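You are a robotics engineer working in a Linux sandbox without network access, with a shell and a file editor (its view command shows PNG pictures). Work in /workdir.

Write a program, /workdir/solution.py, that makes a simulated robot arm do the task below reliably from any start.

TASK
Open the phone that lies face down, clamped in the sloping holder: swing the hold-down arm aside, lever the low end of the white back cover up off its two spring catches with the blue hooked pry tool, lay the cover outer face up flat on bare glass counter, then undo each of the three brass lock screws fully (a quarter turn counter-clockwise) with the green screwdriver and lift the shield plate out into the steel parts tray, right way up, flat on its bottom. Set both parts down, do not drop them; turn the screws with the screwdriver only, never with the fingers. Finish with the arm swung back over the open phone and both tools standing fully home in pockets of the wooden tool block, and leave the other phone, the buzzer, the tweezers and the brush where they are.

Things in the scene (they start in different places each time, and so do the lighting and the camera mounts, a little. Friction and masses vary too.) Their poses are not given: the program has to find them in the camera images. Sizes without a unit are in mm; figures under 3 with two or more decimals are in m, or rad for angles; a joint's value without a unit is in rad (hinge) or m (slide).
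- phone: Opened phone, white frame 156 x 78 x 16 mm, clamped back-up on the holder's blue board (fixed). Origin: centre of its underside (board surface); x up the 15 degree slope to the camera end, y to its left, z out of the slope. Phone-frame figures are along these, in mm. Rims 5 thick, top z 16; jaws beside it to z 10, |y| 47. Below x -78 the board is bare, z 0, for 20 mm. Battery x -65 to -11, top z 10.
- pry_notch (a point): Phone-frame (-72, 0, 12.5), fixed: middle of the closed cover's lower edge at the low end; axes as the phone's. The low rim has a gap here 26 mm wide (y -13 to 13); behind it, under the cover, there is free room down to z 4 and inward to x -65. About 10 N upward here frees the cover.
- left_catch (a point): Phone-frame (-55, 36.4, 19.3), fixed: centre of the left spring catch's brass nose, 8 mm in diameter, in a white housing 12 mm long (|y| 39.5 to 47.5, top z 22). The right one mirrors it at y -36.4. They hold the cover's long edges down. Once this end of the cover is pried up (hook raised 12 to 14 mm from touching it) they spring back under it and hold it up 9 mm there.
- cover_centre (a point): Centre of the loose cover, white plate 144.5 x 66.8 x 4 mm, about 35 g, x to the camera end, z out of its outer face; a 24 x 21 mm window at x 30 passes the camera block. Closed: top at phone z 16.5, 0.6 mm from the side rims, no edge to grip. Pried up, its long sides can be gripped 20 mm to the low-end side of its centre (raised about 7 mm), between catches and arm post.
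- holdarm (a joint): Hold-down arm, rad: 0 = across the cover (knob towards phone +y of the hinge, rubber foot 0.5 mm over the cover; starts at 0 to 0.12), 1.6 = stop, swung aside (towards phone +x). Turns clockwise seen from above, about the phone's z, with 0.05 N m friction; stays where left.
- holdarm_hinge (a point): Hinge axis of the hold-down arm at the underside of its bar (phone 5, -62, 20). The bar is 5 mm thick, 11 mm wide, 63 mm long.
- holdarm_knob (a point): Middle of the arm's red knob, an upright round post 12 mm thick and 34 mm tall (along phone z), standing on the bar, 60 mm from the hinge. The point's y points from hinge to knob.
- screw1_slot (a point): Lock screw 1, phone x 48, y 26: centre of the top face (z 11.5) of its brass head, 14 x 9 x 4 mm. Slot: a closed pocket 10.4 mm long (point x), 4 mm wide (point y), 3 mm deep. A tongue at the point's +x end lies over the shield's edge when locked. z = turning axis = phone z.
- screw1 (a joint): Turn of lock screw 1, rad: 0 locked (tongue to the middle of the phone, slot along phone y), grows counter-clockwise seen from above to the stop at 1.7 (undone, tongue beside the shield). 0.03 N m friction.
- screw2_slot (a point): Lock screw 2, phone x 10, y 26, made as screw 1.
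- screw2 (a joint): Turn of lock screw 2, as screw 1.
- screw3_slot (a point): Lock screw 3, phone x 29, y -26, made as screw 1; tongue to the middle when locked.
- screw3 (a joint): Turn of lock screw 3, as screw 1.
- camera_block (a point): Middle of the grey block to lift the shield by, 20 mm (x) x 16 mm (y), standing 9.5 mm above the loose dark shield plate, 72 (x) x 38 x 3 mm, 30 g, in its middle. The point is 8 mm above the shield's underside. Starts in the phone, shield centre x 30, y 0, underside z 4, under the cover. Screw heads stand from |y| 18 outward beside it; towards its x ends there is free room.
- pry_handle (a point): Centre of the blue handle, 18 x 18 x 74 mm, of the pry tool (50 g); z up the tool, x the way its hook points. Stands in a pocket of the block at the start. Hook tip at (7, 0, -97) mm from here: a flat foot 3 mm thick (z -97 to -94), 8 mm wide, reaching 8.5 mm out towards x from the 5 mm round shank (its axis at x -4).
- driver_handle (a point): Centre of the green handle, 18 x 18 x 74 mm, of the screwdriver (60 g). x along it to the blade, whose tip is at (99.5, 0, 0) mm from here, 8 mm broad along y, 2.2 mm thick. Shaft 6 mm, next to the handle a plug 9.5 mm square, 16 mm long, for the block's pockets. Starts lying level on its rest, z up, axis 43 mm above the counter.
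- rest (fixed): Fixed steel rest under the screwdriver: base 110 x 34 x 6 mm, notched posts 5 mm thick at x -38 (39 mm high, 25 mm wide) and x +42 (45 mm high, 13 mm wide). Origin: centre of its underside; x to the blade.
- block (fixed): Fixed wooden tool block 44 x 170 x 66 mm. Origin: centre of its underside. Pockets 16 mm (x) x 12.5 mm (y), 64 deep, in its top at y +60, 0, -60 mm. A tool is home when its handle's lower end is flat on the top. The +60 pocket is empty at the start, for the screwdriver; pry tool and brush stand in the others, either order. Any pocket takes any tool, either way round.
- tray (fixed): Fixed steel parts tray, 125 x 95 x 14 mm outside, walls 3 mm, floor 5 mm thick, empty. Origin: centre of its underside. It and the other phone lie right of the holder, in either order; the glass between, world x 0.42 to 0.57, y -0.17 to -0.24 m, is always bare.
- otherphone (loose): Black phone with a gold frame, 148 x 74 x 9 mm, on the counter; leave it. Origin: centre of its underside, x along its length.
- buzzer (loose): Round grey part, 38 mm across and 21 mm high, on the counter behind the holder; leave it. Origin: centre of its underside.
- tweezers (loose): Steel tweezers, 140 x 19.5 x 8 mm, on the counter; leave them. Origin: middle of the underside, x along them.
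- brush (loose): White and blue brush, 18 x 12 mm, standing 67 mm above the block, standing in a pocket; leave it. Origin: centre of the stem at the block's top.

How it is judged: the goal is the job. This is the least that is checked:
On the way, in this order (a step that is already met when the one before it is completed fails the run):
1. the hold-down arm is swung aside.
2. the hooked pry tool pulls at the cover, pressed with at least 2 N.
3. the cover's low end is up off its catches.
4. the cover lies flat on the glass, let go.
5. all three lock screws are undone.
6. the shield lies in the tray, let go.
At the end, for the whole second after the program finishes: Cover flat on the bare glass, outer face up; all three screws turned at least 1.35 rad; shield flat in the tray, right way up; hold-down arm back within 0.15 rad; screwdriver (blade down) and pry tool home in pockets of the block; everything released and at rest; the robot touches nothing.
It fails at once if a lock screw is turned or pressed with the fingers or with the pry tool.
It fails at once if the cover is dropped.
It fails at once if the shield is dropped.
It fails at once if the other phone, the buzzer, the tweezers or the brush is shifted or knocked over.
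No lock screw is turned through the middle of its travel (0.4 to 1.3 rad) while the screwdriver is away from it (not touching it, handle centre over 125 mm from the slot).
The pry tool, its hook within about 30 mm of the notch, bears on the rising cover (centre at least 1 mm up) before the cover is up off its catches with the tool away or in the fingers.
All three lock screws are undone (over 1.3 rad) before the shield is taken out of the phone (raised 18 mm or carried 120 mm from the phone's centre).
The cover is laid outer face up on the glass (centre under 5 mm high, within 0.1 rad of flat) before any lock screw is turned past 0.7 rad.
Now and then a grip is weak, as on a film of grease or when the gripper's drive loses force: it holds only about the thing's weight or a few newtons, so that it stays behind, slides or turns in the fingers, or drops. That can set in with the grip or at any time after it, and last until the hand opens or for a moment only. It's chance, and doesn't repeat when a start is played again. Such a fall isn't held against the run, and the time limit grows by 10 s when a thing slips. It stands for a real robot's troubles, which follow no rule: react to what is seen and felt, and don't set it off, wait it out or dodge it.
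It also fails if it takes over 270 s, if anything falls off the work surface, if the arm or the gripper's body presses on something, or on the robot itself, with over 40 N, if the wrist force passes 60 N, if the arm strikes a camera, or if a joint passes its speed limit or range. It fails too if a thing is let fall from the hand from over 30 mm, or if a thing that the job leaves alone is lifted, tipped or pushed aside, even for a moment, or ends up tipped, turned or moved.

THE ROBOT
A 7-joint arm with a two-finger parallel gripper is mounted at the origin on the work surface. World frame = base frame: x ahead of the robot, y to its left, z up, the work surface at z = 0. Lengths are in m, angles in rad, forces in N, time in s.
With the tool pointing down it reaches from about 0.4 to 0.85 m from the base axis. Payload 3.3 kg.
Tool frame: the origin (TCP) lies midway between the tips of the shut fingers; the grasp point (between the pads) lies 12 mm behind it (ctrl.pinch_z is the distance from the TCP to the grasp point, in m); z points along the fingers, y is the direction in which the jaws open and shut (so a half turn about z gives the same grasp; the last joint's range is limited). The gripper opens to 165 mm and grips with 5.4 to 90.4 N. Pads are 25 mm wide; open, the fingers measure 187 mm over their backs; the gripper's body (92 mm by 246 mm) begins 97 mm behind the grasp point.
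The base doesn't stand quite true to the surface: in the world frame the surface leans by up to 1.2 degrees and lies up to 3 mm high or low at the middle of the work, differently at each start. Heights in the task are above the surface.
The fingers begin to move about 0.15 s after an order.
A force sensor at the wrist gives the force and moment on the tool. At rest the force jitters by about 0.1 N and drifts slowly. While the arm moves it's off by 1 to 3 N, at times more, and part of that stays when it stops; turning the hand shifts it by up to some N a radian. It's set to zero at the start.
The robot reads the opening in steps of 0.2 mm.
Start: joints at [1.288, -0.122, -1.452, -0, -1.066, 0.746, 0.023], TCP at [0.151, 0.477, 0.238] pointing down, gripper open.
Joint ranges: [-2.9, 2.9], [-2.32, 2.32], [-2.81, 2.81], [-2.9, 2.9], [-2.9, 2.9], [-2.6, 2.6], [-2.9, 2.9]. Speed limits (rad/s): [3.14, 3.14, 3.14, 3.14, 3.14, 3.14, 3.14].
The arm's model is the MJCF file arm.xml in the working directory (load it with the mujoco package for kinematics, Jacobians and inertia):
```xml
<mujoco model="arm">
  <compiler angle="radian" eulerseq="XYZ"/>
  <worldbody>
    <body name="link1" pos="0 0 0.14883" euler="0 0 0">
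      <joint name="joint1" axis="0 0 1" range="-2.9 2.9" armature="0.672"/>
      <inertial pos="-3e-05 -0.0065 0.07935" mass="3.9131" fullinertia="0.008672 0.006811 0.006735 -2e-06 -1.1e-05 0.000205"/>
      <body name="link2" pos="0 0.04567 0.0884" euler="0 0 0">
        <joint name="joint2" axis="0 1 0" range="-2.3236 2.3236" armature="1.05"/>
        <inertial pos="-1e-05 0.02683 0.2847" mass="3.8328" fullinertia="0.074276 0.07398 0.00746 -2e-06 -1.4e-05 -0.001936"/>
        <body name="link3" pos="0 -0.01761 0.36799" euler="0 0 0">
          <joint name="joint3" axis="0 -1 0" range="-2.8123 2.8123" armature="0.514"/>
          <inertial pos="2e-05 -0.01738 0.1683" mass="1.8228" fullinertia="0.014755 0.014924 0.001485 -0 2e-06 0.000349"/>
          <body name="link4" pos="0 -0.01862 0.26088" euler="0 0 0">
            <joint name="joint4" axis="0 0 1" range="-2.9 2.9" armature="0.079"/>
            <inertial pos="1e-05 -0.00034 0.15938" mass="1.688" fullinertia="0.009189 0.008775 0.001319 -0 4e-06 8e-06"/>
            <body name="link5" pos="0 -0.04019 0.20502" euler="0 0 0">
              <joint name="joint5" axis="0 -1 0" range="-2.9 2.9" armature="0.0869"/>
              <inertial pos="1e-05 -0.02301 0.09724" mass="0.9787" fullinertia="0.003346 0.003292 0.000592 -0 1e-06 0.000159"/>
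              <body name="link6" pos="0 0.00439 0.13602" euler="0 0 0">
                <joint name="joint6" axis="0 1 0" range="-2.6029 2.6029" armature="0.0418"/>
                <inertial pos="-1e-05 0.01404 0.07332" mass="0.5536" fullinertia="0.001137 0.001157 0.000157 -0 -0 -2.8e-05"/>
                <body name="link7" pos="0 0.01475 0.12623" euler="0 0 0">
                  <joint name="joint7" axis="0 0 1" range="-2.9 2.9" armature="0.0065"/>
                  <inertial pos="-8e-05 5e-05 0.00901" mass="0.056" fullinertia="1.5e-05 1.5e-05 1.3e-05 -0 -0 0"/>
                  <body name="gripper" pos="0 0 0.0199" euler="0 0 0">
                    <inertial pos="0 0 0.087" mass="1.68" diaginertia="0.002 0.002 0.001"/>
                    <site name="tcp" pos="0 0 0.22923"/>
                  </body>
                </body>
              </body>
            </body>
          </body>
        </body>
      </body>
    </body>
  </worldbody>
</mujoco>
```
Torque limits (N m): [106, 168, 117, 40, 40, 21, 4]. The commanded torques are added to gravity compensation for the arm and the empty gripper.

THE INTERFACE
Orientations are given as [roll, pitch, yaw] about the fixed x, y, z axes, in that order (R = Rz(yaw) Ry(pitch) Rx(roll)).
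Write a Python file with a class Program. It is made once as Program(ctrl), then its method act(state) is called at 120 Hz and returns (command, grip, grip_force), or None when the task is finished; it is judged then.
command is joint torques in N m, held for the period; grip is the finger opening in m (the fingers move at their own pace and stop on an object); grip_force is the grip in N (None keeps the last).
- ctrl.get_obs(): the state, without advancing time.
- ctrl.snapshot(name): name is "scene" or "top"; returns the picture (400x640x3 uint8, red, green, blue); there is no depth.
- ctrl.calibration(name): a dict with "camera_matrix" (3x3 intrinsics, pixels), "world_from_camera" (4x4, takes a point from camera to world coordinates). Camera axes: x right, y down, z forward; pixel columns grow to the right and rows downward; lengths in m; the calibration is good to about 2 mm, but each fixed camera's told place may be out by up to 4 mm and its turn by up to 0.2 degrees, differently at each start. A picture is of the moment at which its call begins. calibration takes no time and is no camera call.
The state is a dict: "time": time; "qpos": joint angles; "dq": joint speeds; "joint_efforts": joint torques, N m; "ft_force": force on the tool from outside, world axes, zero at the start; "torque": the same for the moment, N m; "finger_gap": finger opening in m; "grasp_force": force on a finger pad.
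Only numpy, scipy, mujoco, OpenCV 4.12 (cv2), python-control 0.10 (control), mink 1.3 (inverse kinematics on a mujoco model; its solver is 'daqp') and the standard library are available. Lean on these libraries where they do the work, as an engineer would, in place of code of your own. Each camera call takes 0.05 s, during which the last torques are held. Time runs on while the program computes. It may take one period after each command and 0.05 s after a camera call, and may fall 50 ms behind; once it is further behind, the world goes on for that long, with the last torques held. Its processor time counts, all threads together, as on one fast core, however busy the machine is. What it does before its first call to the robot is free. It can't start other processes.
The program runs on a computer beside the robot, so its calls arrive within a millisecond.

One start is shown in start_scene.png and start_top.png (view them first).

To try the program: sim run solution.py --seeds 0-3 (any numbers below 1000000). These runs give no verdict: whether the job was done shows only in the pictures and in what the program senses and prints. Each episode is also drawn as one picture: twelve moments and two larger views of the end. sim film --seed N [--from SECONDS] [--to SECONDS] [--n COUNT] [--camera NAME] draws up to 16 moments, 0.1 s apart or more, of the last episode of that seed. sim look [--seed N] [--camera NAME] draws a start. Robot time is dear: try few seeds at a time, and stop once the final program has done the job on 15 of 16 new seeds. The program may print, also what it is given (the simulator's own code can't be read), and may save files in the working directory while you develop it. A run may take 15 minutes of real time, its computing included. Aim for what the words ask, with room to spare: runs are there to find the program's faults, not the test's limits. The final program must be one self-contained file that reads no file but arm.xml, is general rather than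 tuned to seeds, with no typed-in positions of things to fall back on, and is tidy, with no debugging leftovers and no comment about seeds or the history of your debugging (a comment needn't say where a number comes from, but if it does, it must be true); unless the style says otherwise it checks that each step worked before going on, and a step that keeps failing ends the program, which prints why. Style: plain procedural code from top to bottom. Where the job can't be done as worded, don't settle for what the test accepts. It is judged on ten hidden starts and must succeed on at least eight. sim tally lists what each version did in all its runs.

View /workdir/start_scene.png

View /workdir/start_top.png

```bash
cd /workdir; ls -la; cat arm.xml | head -5; sim --help; sim run --help; sim look --help; sim film --help; nproc; python -V
```

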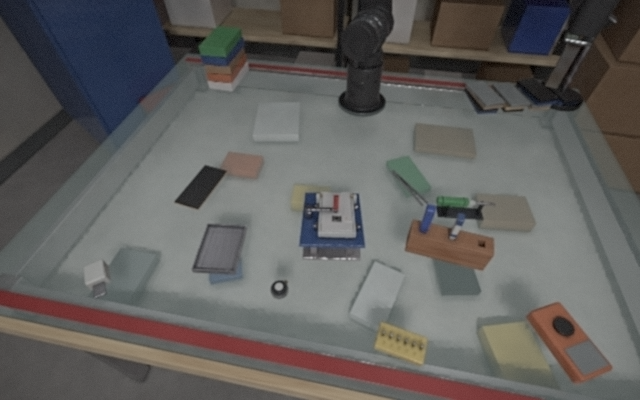

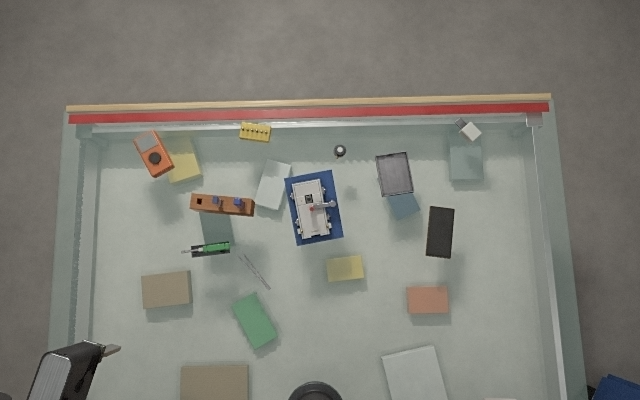

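```text
total 620
drwxr-xr-x  3 agent agent   4096 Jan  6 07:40 .
drwxr-xr-x 23 root  root    4096 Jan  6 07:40 ..
-rw-r--r--  1 agent agent   2413 Jan  1  1970 arm.xml
drwxr-xr-x  2 agent agent   4096 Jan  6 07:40 pics
-rw-r--r--  1 agent agent 321710 Jan  1  1970 start_scene.png
-rw-r--r--  1 agent agent 294547 Jan  1  1970 start_top.png
<mujoco model="arm">
  <compiler angle="radian" eulerseq="XYZ"/>
  <worldbody>
    <body name="link1" pos="0 0 0.14883" euler="0 0 0">
      <joint name="joint1" axis="0 0 1" range="-2.9 2.9" armature="0.672"/>
usage: sim [-h] {run,look,film,tally} ...

positional arguments:
  {run,look,film,tally}

options:
  -h, --help            show this help message and exit
usage: sim run [-h] [--seeds SEEDS] [--film] program

positional arguments:
  program

options:
  -h, --help     show this help message and exit
  --seeds SEEDS
  --film
usage: sim look [-h] [--seed SEED] [--camera CAMERA]

options:
  -h, --help       show this help message and exit
  --seed SEED
  --camera CAMERA
usage: sim film [-h] [--seed SEED] [--from START] [--to STOP] [--n N]
                [--camera CAMERA]

options:
  -h, --help       show this help message and exit
  --seed SEED
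  --from START
  --to STOP
  --n N
  --camera CAMERA
4
Python 3.13.15
```

```bash
cd /workdir; mkdir -p dev data; cat > dev/grab.py <<'E'
import numpy as np, pickle, time, os
class Program:
    def __init__(s, ctrl):
        d={}
        for n in ('scene','top'):
            d[n]=[ctrl.snapshot(n) for _ in range(4)]
            d[n+'_cal']=ctrl.calibration(n)
        d['obs']=ctrl.get_obs()
        k=0
        while os.path.exists(f'data/g{k}.pkl'): k+=1
        pickle.dump(d,open(f'data/g{k}.pkl','wb'))
        print(k, d['scene_cal'], d['top_cal'], d['obs'], ctrl.pinch_z, [a for a in dir(ctrl) if a[0]!='_'])
    def act(s, st): return None
E
time sim run dev/grab.py --seeds 0; ls pics data; sim look --seed 1; sim tally
```

```bash
cd /workdir; python -c "
import cv2,numpy as np
a=cv2.imread('start_top.png');b=cv2.imread('start_scene.png')
a=cv2.resize(a[140:290,170:470],None,fx=5,fy=5,interpolation=cv2.INTER_CUBIC)
b=cv2.resize(b[160:300,200:500],None,fx=5,fy=5,interpolation=cv2.INTER_CUBIC)
cv2.imwrite('/tmp/z.png',np.vstack([a,b]))"; pip list 2>/dev/null
```

View /tmp/z.png

```text
seed 0: ran (1.7 s)
  peaks (forces smoothed over 0.04 s; joint_speed as a share of its limit): {'wrist_N': 0.93, 'joint_speed': 0.01}
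  printed:
    0 {'camera_matrix': array([[337.36597058,   0.        , 320.04912333],
           [  0.        , 337.36597058, 200.87282839],
           [  0.        ,   0.        ,   1.        ]]), 'world_from_camera': array([[-0.15499565,  0.77610102, -0.6112639 ,  1.02090073],
           [ 0.9877829 ,  0.1318716 , -0.08303511,  0.03390962],
           [ 0.01616472, -0.6166661 , -0.78705884,  0.66821304],
           [ 0.        ,  0.        ,  0.        ,  1.        ]])} {'camera_matrix': array([[420.22164636,   0.        , 314.60974984],
           [  0.        , 420.22164636, 203.37802183],
           [  0.        ,   0.        ,   1.        ]]), 'world_from_camera': array([[-0.00588662, -0.98554401,  0.16931728,  0.38333496],
           [-0.99994091,  0.00734889,  0.00801093, -0.05186225],
           [-0.00913942, -0.16926012, -0.98552904,  1.21435133],
           [ 0.        ,  0.        ,  0.        ,  1.        ]])} {'time': 0.4, 'qpos': array([ 1.2899477 , -0.12012043, -1.4544887 ,  0.00173586, -1.06712834,
            0.7438545 ,  0.02304018]), 'dq': array([ 0.00254003,  0.00044075, -0.001275  ,  0.0004769 ,  0.00142705,
           -0.00128872, -0.00187029]), 'joint_efforts': array([-7.28485599e-02, -2.30447898e+01,  2.68968758e+01, -1.07491556e+00,
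            2.61530776e+00,  4.81085721e-02, -4.56874341e-03]), 'ft_force': array([-0.24041992,  0.10273953, -0.38486052]), 'torque': array([0.01741999, 0.01407378, 0.00398211]), 'grasp_force': 0.0, 'finger_gap': 0.16516799999999998} 0.0115 ['Unreachable', 'calibration', 'get_obs', 'pinch_z', 'snapshot']
1 run
data:
g0.pkl

pics:
picture: /workdir/pics/look_1.png
version 1, dev/grab.py: 1 runs, on seeds 0; peak wrist force 1 N, highest fall 0 mm, largest shift of a thing to be left alone 0 mm
The program as it stands hasn't run.

real	0m3.758s
user	0m0.030s
sys	0m0.004s
```

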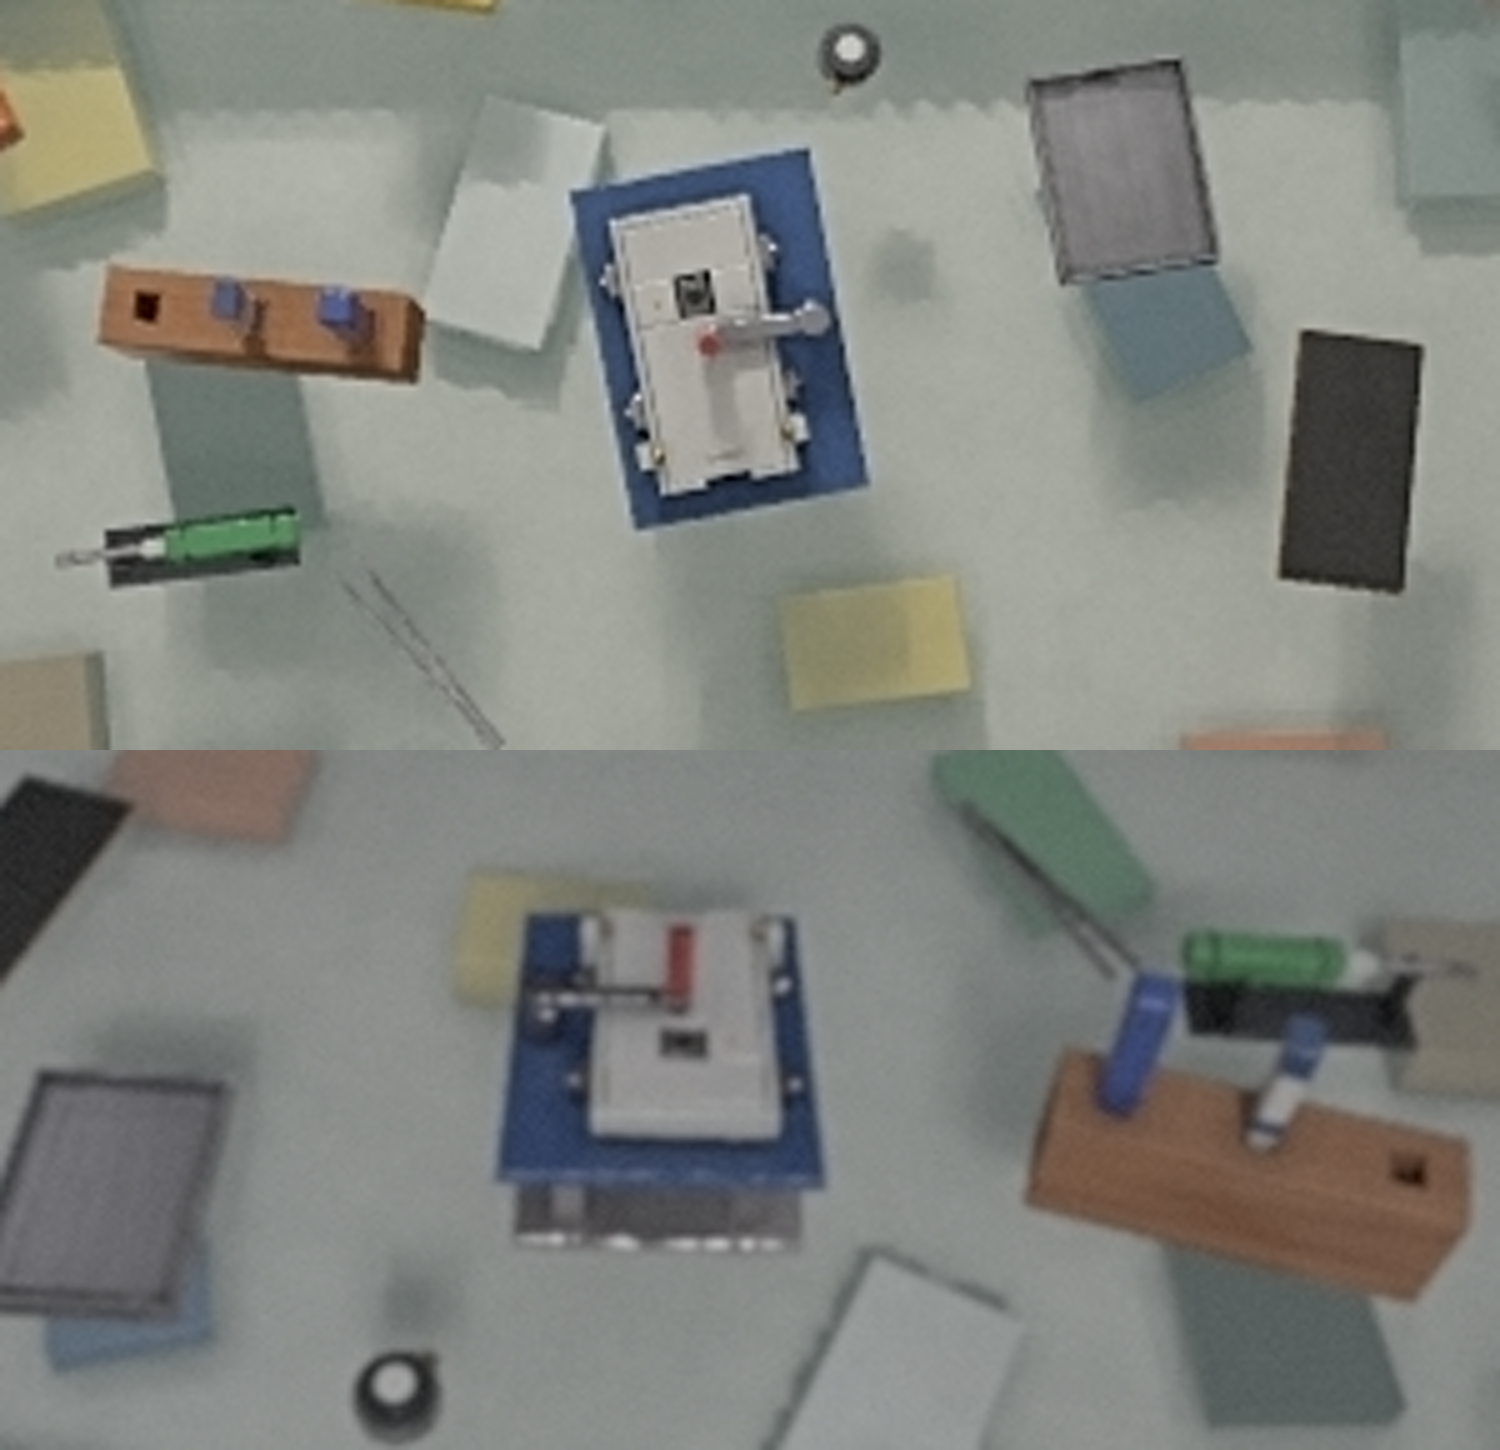

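```bash
cd /workdir; sed -i 's/^        print(k.*/        print(k)/' dev/grab.py; for s in 1 2 3 4 5 6 7 8 9 10 11; do sim run dev/grab.py --seeds $s | tail -2|head -1; done; python -c "
import cv2,numpy as np,pickle
for cam in ('top','scene'):
  ims=[]
  for k in range(12):
    d=pickle.load(open(f'data/g{k}.pkl','rb'));ims.append(np.mean(d[cam],0).astype(np.uint8)[:,:,::-1])
    print(cam,np.round(d[cam+'_cal']['world_from_camera'][:3,3],3),np.round(d[cam+'_cal']['camera_matrix'][:2].ravel(),1), np.std(np.array(d[cam],float),0,ddof=1).mean())
  cv2.imwrite(f'/tmp/{cam}.png',np.vstack([np.hstack(ims[i:i+3]) for i in range(0,12,3)]))
"; python -c "
import cv2;print(cv2.imread('/workdir/pics/look_1.png').shape)"
```

View /tmp/top.png

View /tmp/scene.png

View /workdir/pics/look_1.png

```text
    1
    2
    3
    4
    5
    6
    7
    8
    9
    10
    11
top [ 0.383 -0.052  1.214] [420.2   0.  314.6   0.  420.2 203.4] 1.2260107169715888
top [ 0.388 -0.027  1.237] [420.2   0.  314.6   0.  420.2 203.4] 1.281005141188424
top [ 0.373 -0.028  1.236] [420.2   0.  314.6   0.  420.2 203.4] 1.4088286866291204
top [ 0.366 -0.035  1.233] [420.2   0.  314.6   0.  420.2 203.4] 1.304132774427517
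top [ 0.383 -0.037  1.244] [420.2   0.  314.6   0.  420.2 203.4] 1.2757243229488788
top [ 0.377 -0.037  1.225] [420.2   0.  314.6   0.  420.2 203.4] 1.4069195806318333
top [ 0.422 -0.047  1.231] [420.2   0.  314.6   0.  420.2 203.4] 1.4285791859104757
top [ 0.354 -0.057  1.217] [420.2   0.  314.6   0.  420.2 203.4] 1.2538044203351202
top [ 0.407 -0.016  1.23 ] [420.2   0.  314.6   0.  420.2 203.4] 1.6090333025358639
top [ 0.393 -0.021  1.24 ] [420.2   0.  314.6   0.  420.2 203.4] 1.2811365199507185
top [ 0.42  -0.046  1.248] [420.2   0.  314.6   0.  420.2 203.4] 1.4128710263583362
top [ 0.365 -0.028  1.24 ] [420.2   0.  314.6   0.  420.2 203.4] 1.3040963036212867
scene [1.021 0.034 0.668] [337.4   0.  320.    0.  337.4 200.9] 1.602521578239705
scene [1.033 0.02  0.621] [337.4   0.  320.    0.  337.4 200.9] 1.6976407881128037
scene [1.038 0.037 0.655] [337.4   0.  320.    0.  337.4 200.9] 1.6380238376017615
scene [1.026 0.026 0.661] [337.4   0.  320.    0.  337.4 200.9] 1.6284229832387689
scene [1.045 0.058 0.649] [337.4   0.  320.    0.  337.4 200.9] 1.6041813287995277
scene [1.026 0.017 0.652] [337.4   0.  320.    0.  337.4 200.9] 1.6700233488835923
scene [1.031 0.032 0.654] [337.4   0.  320.    0.  337.4 200.9] 1.6554065843831294
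scene [1.01  0.012 0.633] [337.4   0.  320.    0.  337.4 200.9] 1.6127311079552389
scene [1.057 0.04  0.623] [337.4   0.  320.    0.  337.4 200.9] 1.6082624744161134
scene [1.038 0.052 0.631] [337.4   0.  320.    0.  337.4 200.9] 1.5740864098630263
scene [1.033 0.04  0.645] [337.4   0.  320.    0.  337.4 200.9] 1.6055392078108235
scene [1.011 0.061 0.652] [337.4   0.  320.    0.  337.4 200.9] 1.6199777916544749
(400, 640, 3)
```

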